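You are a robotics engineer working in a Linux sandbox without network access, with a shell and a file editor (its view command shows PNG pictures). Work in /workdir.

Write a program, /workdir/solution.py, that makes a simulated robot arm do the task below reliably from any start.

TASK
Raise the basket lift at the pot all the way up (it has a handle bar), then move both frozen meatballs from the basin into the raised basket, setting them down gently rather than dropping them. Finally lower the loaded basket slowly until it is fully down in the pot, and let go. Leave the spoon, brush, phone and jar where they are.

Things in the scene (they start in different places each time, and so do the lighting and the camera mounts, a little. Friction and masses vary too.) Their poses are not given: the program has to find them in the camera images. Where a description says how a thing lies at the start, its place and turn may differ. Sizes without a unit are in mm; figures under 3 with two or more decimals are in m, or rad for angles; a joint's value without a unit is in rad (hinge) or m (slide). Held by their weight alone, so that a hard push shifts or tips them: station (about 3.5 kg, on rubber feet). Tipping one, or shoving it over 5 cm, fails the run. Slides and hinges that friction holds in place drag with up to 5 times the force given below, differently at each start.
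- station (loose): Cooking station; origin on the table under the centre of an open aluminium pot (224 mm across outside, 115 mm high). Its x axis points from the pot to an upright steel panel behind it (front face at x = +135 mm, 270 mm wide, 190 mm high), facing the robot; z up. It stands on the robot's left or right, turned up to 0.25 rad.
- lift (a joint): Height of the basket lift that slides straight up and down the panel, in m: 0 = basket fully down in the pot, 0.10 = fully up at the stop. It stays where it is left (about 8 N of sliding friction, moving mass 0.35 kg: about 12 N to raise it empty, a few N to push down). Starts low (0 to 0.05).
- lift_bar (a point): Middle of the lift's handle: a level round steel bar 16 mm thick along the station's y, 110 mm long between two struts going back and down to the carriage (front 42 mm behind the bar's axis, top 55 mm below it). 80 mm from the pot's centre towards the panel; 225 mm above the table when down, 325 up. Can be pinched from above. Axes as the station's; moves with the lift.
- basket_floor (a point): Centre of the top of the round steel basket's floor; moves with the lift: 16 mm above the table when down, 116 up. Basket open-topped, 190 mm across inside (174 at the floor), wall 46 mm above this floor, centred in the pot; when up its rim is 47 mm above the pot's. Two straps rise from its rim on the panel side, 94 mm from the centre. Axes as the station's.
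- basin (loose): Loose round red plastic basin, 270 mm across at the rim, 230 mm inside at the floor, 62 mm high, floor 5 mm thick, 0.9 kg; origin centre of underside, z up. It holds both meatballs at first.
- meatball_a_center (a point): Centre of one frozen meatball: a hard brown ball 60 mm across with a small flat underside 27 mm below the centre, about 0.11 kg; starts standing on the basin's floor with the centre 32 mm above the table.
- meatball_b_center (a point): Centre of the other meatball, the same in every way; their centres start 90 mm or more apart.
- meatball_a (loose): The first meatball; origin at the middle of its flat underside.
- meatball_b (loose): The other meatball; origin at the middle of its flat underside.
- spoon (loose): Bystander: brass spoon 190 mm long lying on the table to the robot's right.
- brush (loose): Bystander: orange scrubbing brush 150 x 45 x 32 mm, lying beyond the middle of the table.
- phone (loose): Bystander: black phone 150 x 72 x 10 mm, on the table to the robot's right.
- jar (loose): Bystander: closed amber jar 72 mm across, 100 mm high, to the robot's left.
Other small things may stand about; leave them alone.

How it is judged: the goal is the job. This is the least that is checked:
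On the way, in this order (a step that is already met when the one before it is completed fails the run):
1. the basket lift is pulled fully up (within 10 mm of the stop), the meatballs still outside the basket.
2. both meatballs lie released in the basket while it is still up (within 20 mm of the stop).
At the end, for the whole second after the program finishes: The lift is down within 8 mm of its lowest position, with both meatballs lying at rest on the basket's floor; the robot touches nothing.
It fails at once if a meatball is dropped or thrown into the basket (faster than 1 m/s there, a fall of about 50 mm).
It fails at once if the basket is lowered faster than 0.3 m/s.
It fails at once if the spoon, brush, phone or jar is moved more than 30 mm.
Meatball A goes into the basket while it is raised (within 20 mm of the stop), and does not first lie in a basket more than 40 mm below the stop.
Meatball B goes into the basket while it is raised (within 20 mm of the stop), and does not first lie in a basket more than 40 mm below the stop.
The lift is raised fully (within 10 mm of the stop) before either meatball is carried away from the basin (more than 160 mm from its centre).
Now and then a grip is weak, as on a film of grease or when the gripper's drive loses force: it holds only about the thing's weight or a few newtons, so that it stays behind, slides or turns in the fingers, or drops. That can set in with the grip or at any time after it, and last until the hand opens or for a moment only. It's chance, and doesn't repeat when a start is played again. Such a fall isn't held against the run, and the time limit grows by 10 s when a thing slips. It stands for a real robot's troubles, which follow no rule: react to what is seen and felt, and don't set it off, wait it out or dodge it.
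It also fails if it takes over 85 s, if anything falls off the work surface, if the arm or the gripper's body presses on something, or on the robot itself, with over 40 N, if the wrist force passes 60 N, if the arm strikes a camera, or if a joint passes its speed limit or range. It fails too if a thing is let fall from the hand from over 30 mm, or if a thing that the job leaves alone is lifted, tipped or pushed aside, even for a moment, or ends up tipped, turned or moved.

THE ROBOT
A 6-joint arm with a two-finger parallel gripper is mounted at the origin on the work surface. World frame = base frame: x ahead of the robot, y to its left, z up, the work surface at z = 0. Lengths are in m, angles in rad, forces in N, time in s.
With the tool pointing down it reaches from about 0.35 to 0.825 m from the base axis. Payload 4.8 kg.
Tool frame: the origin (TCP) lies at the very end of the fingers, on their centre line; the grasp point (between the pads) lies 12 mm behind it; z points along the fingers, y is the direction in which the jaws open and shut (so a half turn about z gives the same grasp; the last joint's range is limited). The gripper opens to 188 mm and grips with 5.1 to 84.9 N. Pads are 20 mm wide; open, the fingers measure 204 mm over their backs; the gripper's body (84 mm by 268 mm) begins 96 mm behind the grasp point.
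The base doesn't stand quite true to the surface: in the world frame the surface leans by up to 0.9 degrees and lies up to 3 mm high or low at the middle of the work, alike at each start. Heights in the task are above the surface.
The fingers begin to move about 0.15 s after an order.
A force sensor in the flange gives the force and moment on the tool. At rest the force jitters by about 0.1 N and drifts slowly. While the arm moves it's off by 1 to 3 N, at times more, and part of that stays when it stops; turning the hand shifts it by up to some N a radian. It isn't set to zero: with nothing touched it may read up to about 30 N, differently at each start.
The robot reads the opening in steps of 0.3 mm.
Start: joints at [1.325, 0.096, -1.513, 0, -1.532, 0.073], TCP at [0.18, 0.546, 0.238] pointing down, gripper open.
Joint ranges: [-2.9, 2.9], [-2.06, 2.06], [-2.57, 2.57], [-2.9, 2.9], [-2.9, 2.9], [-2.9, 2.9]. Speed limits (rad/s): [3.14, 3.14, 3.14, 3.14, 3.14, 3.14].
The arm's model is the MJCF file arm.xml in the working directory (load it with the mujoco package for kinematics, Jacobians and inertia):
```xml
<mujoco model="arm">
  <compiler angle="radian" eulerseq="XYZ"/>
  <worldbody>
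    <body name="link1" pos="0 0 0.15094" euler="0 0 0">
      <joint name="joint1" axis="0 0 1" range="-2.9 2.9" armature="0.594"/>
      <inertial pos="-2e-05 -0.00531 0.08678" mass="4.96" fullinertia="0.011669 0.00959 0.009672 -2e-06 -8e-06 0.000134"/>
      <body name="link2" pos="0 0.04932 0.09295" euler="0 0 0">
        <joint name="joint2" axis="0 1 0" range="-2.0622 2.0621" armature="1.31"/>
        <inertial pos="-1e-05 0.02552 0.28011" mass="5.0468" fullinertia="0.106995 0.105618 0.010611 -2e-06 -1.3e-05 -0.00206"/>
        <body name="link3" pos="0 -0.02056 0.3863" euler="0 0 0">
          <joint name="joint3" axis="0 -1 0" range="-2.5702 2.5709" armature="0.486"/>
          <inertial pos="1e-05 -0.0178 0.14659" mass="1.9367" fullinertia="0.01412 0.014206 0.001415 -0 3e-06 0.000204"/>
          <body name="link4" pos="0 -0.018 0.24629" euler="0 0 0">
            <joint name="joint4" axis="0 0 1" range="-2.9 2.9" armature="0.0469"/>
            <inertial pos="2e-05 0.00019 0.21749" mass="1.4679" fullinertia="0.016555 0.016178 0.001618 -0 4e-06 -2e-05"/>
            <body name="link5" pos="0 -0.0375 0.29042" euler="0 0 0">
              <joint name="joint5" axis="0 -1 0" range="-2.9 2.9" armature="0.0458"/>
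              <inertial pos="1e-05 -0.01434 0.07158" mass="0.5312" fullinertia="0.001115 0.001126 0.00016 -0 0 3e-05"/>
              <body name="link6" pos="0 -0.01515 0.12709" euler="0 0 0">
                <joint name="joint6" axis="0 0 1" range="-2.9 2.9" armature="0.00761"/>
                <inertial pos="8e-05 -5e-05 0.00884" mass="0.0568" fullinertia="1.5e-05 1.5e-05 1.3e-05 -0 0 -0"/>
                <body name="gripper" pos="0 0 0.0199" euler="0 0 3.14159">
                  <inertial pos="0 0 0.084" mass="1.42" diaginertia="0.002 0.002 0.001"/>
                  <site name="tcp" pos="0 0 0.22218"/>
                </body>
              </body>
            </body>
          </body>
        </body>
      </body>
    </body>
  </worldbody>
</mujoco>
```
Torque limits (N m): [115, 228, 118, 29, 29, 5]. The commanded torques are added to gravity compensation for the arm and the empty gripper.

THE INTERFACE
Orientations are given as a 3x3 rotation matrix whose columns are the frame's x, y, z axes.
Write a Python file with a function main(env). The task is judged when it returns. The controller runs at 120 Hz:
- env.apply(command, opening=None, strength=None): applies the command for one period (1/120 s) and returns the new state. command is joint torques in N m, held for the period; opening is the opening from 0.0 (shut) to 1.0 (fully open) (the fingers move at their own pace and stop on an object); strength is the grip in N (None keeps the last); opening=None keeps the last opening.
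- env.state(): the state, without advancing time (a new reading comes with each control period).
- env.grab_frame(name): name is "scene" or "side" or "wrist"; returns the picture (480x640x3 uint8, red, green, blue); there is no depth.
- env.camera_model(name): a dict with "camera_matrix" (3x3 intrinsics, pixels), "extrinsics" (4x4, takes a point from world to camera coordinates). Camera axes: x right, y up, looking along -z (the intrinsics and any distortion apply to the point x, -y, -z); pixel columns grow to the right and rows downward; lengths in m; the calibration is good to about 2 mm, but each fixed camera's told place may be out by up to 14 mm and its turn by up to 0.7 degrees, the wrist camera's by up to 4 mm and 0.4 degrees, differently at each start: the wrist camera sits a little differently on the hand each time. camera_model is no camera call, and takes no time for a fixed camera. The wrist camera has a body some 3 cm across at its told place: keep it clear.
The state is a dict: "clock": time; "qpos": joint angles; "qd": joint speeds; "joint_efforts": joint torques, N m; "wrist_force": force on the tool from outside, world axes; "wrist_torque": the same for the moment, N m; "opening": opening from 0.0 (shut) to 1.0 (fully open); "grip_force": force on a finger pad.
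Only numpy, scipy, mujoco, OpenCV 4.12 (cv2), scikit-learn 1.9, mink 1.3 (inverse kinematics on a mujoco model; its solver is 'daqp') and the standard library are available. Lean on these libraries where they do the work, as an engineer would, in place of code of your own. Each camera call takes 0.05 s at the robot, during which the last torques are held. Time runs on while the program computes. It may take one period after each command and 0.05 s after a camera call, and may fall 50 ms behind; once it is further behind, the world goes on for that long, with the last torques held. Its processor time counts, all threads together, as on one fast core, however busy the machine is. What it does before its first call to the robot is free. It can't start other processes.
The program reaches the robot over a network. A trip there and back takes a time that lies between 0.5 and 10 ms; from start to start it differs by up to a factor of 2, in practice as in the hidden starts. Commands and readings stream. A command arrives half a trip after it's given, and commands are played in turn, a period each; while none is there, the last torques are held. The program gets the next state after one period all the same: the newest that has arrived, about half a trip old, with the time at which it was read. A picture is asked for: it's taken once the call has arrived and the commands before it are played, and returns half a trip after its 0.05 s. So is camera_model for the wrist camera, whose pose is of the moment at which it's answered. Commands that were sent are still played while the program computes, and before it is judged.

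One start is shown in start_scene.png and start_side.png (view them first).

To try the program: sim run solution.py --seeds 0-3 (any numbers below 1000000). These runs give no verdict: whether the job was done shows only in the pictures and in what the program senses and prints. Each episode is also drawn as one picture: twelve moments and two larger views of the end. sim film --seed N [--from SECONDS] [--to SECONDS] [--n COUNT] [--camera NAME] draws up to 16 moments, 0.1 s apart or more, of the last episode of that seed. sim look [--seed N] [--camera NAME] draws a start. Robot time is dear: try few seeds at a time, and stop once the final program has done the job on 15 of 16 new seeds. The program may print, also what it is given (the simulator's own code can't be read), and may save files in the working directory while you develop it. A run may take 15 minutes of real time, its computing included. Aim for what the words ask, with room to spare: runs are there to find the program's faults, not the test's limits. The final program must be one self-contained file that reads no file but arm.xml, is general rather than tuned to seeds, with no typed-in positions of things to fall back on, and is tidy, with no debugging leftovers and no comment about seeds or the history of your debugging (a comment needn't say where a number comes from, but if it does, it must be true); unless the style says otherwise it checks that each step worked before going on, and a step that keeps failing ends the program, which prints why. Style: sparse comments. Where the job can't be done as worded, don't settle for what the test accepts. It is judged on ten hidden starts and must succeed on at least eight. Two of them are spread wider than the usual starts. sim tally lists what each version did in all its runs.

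View /workdir/start_scene.png

View /workdir/start_side.png

```bash
cd /workdir; ls -la; sim --help; sim run --help; sim look --help; sim film --help; nproc; python -V
```

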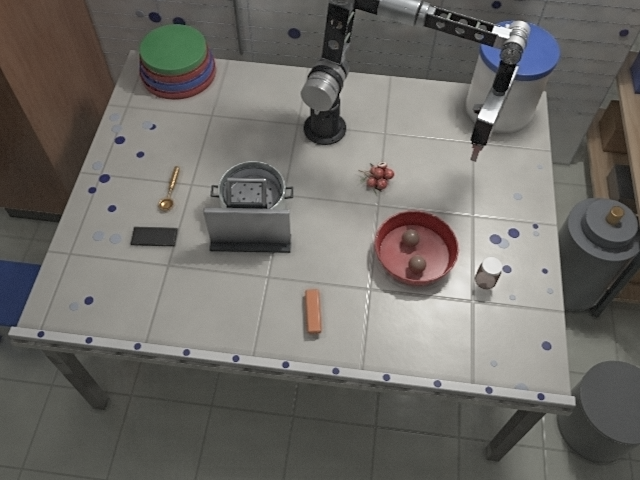

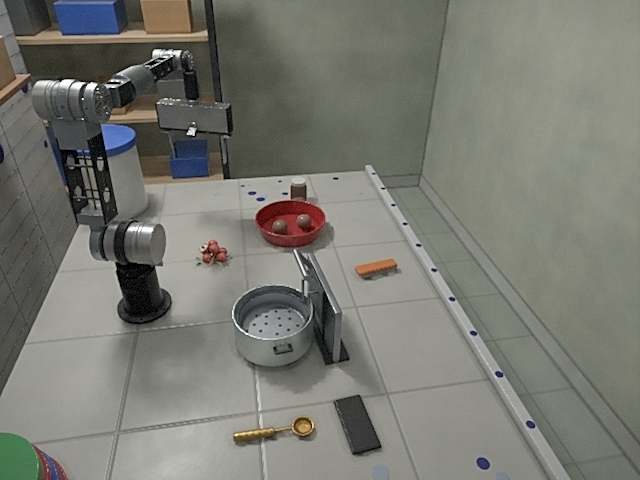

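```text
total 828
drwxr-xr-x  3 agent agent   4096 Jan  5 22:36 .
drwxr-xr-x 23 root  root    4096 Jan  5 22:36 ..
-rw-r--r--  1 agent agent   2080 Jan  1  1970 arm.xml
drwxr-xr-x  2 agent agent   4096 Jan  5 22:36 pics
-rw-r--r--  1 agent agent 394561 Jan  1  1970 start_scene.png
-rw-r--r--  1 agent agent 432121 Jan  1  1970 start_side.png
usage: sim [-h] {run,look,film,tally} ...

positional arguments:
  {run,look,film,tally}

options:
  -h, --help            show this help message and exit
usage: sim run [-h] [--seeds SEEDS] [--film] program

positional arguments:
  program

options:
  -h, --help     show this help message and exit
  --seeds SEEDS
  --film
usage: sim look [-h] [--seed SEED] [--camera CAMERA]

options:
  -h, --help       show this help message and exit
  --seed SEED
  --camera CAMERA
usage: sim film [-h] [--seed SEED] [--from START] [--to STOP] [--n N]
                [--camera CAMERA]

options:
  -h, --help       show this help message and exit
  --seed SEED
  --from START
  --to STOP
  --n N
  --camera CAMERA
4
Python 3.13.15
```

```bash
cd /workdir; for s in 1 2 3 4 5 6; do sim look --seed $s; done; sim look --seed 1 --camera wrist; ls pics; sim tally
```

```text
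picture: /workdir/pics/look_1.png
picture: /workdir/pics/look_2.png
picture: /workdir/pics/look_3.png
picture: /workdir/pics/look_4.png
picture: /workdir/pics/look_5.png
picture: /workdir/pics/look_6.png
picture: /workdir/pics/look_7.png
look_1.png
look_2.png
look_3.png
look_4.png
look_5.png
look_6.png
look_7.png
no runs yet
```

```bash
cd /workdir; python -c "
import cv2,numpy as np
I=[cv2.imread(f'pics/look_{i}.png') for i in range(1,8)]
print([i.shape for i in I])
cv2.imwrite('m.png',np.vstack([np.hstack(I[0:3]),np.hstack(I[3:6])]))"
```

View /workdir/m.png

View /workdir/pics/look_7.png

```text
[(480, 640, 3), (480, 640, 3), (480, 640, 3), (480, 640, 3), (480, 640, 3), (480, 640, 3), (480, 640, 3)]
```

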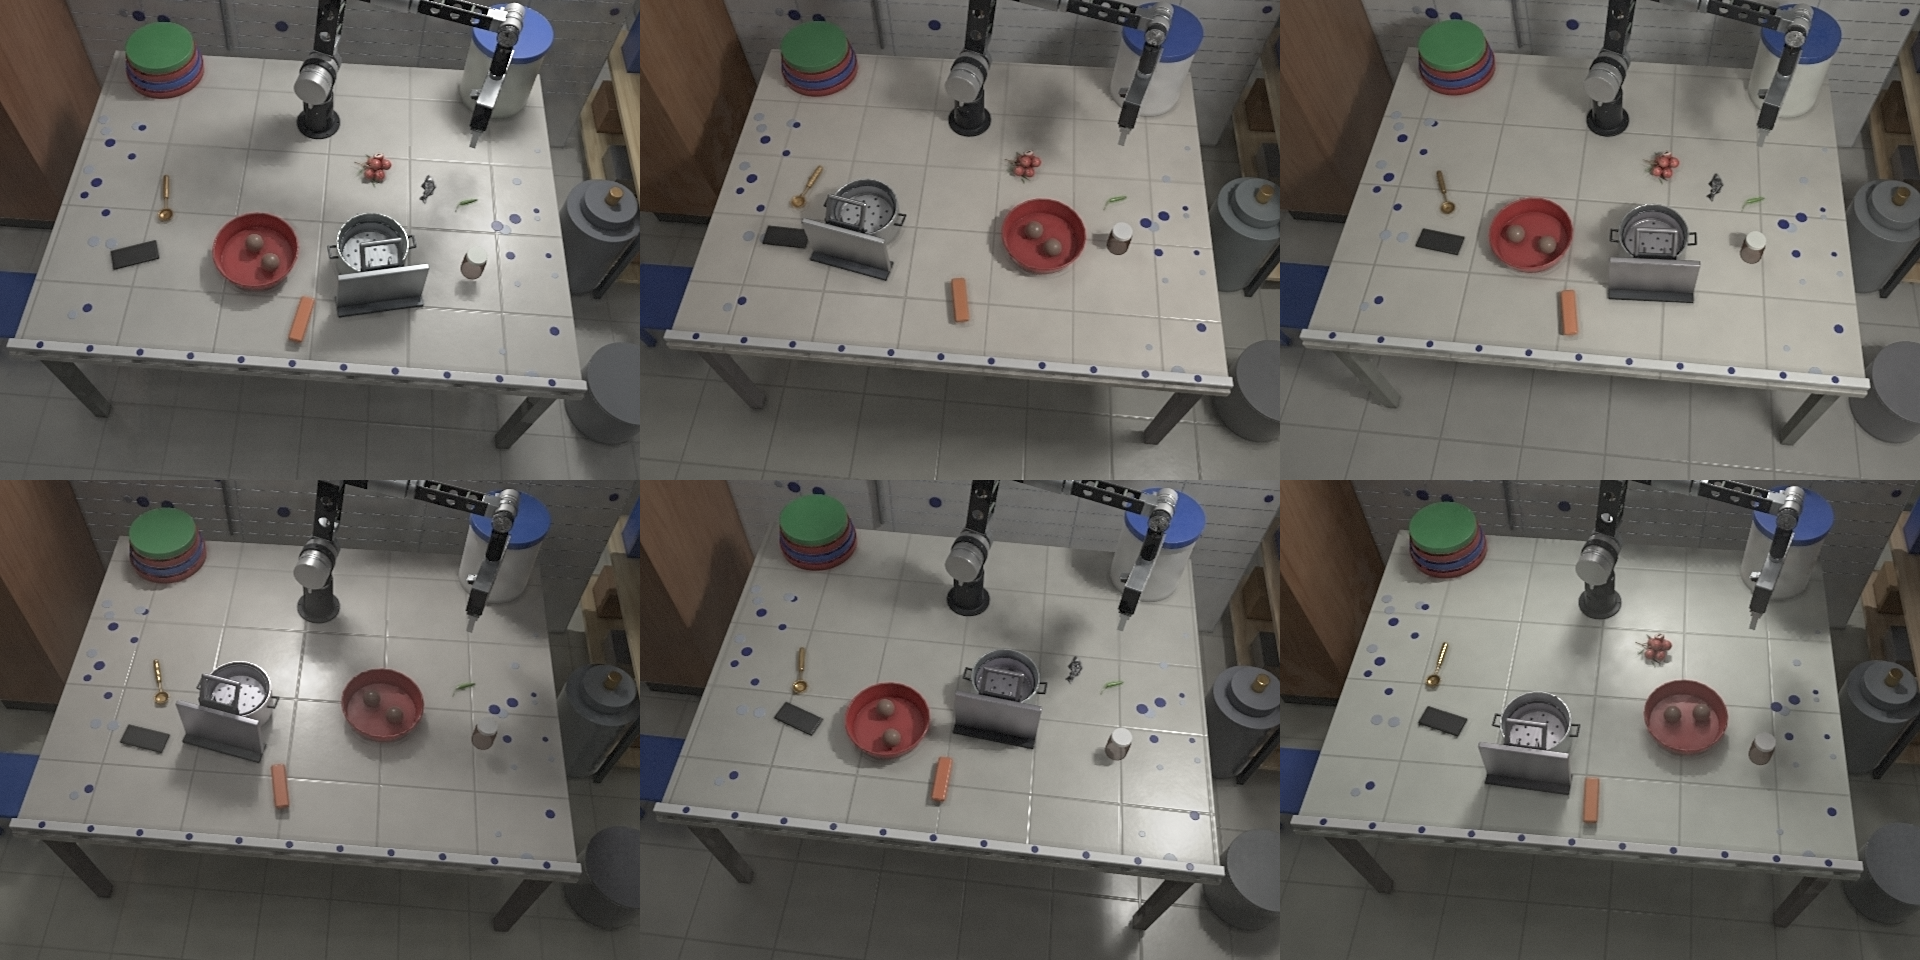

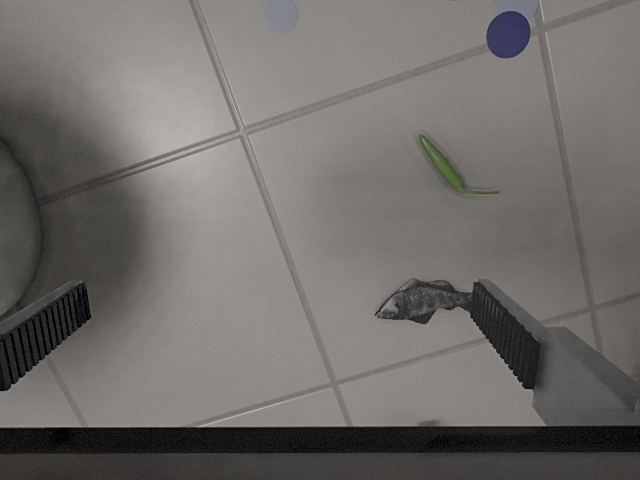

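```bash
cd /workdir; mkdir -p data; cat > probe.py <<'E'
import numpy as np, mujoco
np.set_printoptions(precision=4,suppress=True)
def main(env):
    m=mujoco.MjModel.from_xml_path('arm.xml'); d=mujoco.MjData(m)
    s=env.state(); print(s)
    d.qpos[:]=s['qpos']; mujoco.mj_forward(m,d)
    T=np.eye(4);T[:3,:3]=d.site_xmat[0].reshape(3,3);T[:3,3]=d.site_xpos[0];print(T)
    for n in ('scene','side','wrist'):
        c=env.camera_model(n);print(n,c);print(np.linalg.inv(c['extrinsics']))
    print(np.linalg.inv(T)@np.linalg.inv(c['extrinsics']))
    for i in range(240):
        s=env.apply(-np.array([10,10,10,1,1,.1])*s['qd'],opening=0,strength=40)
        if i%12==0: print(s['clock'],s['opening'],s['grip_force'],s['qpos'],s['wrist_force'])
E
sim run probe.py --seeds 1
```

```text
seed 1: ran (3.3 s)
  peaks (forces smoothed over 0.04 s; joint_speed as a share of its limit): {'wrist_N': 4.34, 'joint_speed': 0.02}
  printed:
    {'clock': 0.0, 'qpos': array([ 1.326 ,  0.1006, -1.519 ,  0.0043, -1.5284,  0.0734]), 'qd': array([-0.0004,  0.0004, -0.0018, -0.0001,  0.0022,  0.0017]), 'joint_efforts': array([ -0.1558, -22.3037,  19.4446,  -1.2213,   0.0038,   0.0054]), 'wrist_force': array([ 0.8283, -5.9387, -2.6086]), 'wrist_torque': array([-0.0565,  0.0273, -0.064 ]), 'grip_force': 0.0, 'opening': 1.0002444727891155}
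    [[ 0.313   0.9497 -0.0057  0.1778]
     [ 0.9497 -0.313  -0.0051  0.5457]
     [-0.0067 -0.0038 -1.      0.2327]
     [ 0.      0.      0.      1.    ]]
    scene {'camera_matrix': array([[657.3093,   0.    , 322.9468],
           [  0.    , 657.3093, 226.6761],
           [  0.    ,   0.    ,   1.    ]]), 'extrinsics': array([[-0.0778,  0.997 ,  0.0047, -0.0224],
           [-0.8391, -0.068 ,  0.5397,  0.4013],
           [ 0.5384,  0.038 ,  0.8418, -2.4502],
           [ 0.    ,  0.    ,  0.    ,  1.    ]])}
    [[-0.0778 -0.8391  0.5384  1.6543]
     [ 0.997  -0.068   0.038   0.1428]
     [ 0.0047  0.5397  0.8418  1.8462]
     [ 0.      0.      0.      1.    ]]
    side {'camera_matrix': array([[460.7417,   0.    , 316.8884],
           [  0.    , 460.7417, 239.0306],
           [  0.    ,   0.    ,   1.    ]]), 'extrinsics': array([[ 0.9747, -0.2212, -0.0317, -0.5467],
           [ 0.1525,  0.555 ,  0.8177, -0.2438],
           [-0.1633, -0.8019,  0.5747, -1.4388],
           [ 0.    ,  0.    ,  0.    ,  1.    ]])}
    [[ 0.9747  0.1525 -0.1633  0.3352]
     [-0.2212  0.555  -0.8019 -1.1393]
     [-0.0317  0.8177  0.5747  1.009 ]
     [ 0.      0.      0.      1.    ]]
    wrist {'camera_matrix': array([[439.0202,   0.    , 320.5147],
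           [  0.    , 439.0202, 236.6975],
           [  0.    ,   0.    ,   1.    ]]), 'extrinsics': array([[ 0.9493, -0.3142, -0.005 , -0.0139],
           [ 0.3014,  0.9148, -0.2688, -0.5179],
           [ 0.0891,  0.2537,  0.9632, -0.5946],
           [ 0.    ,  0.    ,  0.    ,  1.    ]])}
    [[ 0.9493  0.3014  0.0891  0.2222]
     [-0.3142  0.9148  0.2537  0.6202]
     [-0.005  -0.2688  0.9632  0.4335]
     [ 0.      0.      0.      1.    ]]
    [[-0.0013  0.965   0.2624  0.0834]
     [ 1.      0.0009  0.0015  0.018 ]
     [ 0.0012  0.2624 -0.965  -0.2014]
     [ 0.      0.      0.      1.    ]]
    0.0083 1.0002444727891155 0.0 [ 1.326   0.1006 -1.5189  0.0043 -1.5282  0.0734] [ 0.9177 -6.1306 -2.5205]
    0.1083 1.0002444727891155 0.0 [ 1.3261  0.1011 -1.5196  0.0045 -1.5288  0.0734] [ 0.668  -5.828  -4.9036]
    0.2083 0.9647852891156463 0.0 [ 1.3262  0.1016 -1.5203  0.0047 -1.5282  0.0734] [ 0.3563 -5.9248 -8.2058]
    0.3083 0.8510204081632653 0.0 [ 1.3263  0.1015 -1.5202  0.0047 -1.5282  0.0734] [ 0.2632 -5.474  -6.9497]
    0.4083 0.7239583333333333 0.0 [ 1.3263  0.1011 -1.5196  0.0045 -1.5281  0.0734] [ 0.4289 -5.6974 -4.6457]
    0.5083 0.5954187925170068 0.0 [ 1.3264  0.1009 -1.5194  0.0045 -1.5281  0.0734] [ 0.6305 -5.2628 -3.8513]
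    0.6083 0.4668792517006803 0.0 [ 1.3264  0.1012 -1.5197  0.0045 -1.5281  0.0734] [ 0.8434 -5.6998 -5.8938]
    0.7083 0.3383397108843537 0.0 [ 1.3264  0.1014 -1.52    0.0046 -1.5281  0.0734] [ 0.5295 -6.0307 -7.0733]
    0.8083 0.2098001700680272 0.0 [ 1.3264  0.1014 -1.52    0.0046 -1.5281  0.0734] [ 0.3429 -5.9068 -6.2901]
    0.9083 0.08126062925170068 0.0 [ 1.3264  0.1012 -1.5197  0.0046 -1.5281  0.0734] [ 0.4196 -5.2737 -5.7309]
    1.0083 0.010342261904761904 0.0 [ 1.3264  0.1011 -1.5196  0.0045 -1.5281  0.0734] [ 0.2112 -5.6195 -4.9177]
    1.1083 0.0029549319727891154 0.0 [ 1.3264  0.1012 -1.5197  0.0046 -1.5281  0.0734] [ 0.1483 -5.6501 -5.5063]
    1.2083 0.0029549319727891154 0.0 [ 1.3264  0.1013 -1.5199  0.0046 -1.5281  0.0734] [ 0.691  -5.7369 -6.1666]
    1.3083 0.0029549319727891154 0.0 [ 1.3264  0.1013 -1.5199  0.0046 -1.5281  0.0734] [ 0.5931 -5.588  -5.3556]
    1.4083 0.0029549319727891154 0.0 [ 1.3264  0.1012 -1.5198  0.0046 -1.5281  0.0734] [ 0.5809 -5.7541 -5.4104]
    1.5083 0.0029549319727891154 0.0 [ 1.3264  0.1012 -1.5197  0.0046 -1.5281  0.0734] [ 0.4491 -5.7049 -4.9225]
    1.6083 0.0029549319727891154 0.0 [ 1.3264  0.1012 -1.5198  0.0046 -1.5281  0.0734] [ 0.4767 -5.6106 -5.5385]
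    1.7083 0.0029549319727891154 0.0 [ 1.3264  0.1012 -1.5198  0.0046 -1.5281  0.0734] [ 0.5852 -5.8094 -5.6797]
    1.8083 0.0029549319727891154 0.0 [ 1.3264  0.1013 -1.5198  0.0046 -1.5281  0.0734] [ 0.5229 -5.609  -5.6356]
    1.9083 0.0029549319727891154 0.0 [ 1.3264  0.1013 -1.5198  0.0046 -1.5281  0.0734] [ 0.6626 -5.8278 -5.3899]
seed 1 drawn, picture: /workdir/pics/film_1_1.png
1 run
```

```bash
cd /workdir; for s in 1 2 3 4; do sim look --seed $s --camera side; done; python -c "
import cv2,numpy as np
I=[cv2.imread(f'pics/look_{i}.png') for i in range(8,12)]
c=[cv2.resize(i[150:400,150:450],None,fx=2.5,fy=2.5,interpolation=cv2.INTER_CUBIC) for i in I]
c[3]=cv2.resize(I[3][50:200,110:290],(750,625),interpolation=cv2.INTER_CUBIC)
cv2.imwrite('m.png',np.vstack([np.hstack(c[0:2]),np.hstack(c[2:4])]))"
```

View /workdir/m.png

```text
picture: /workdir/pics/look_8.png
picture: /workdir/pics/look_9.png
picture: /workdir/pics/look_10.png
picture: /workdir/pics/look_11.png
```

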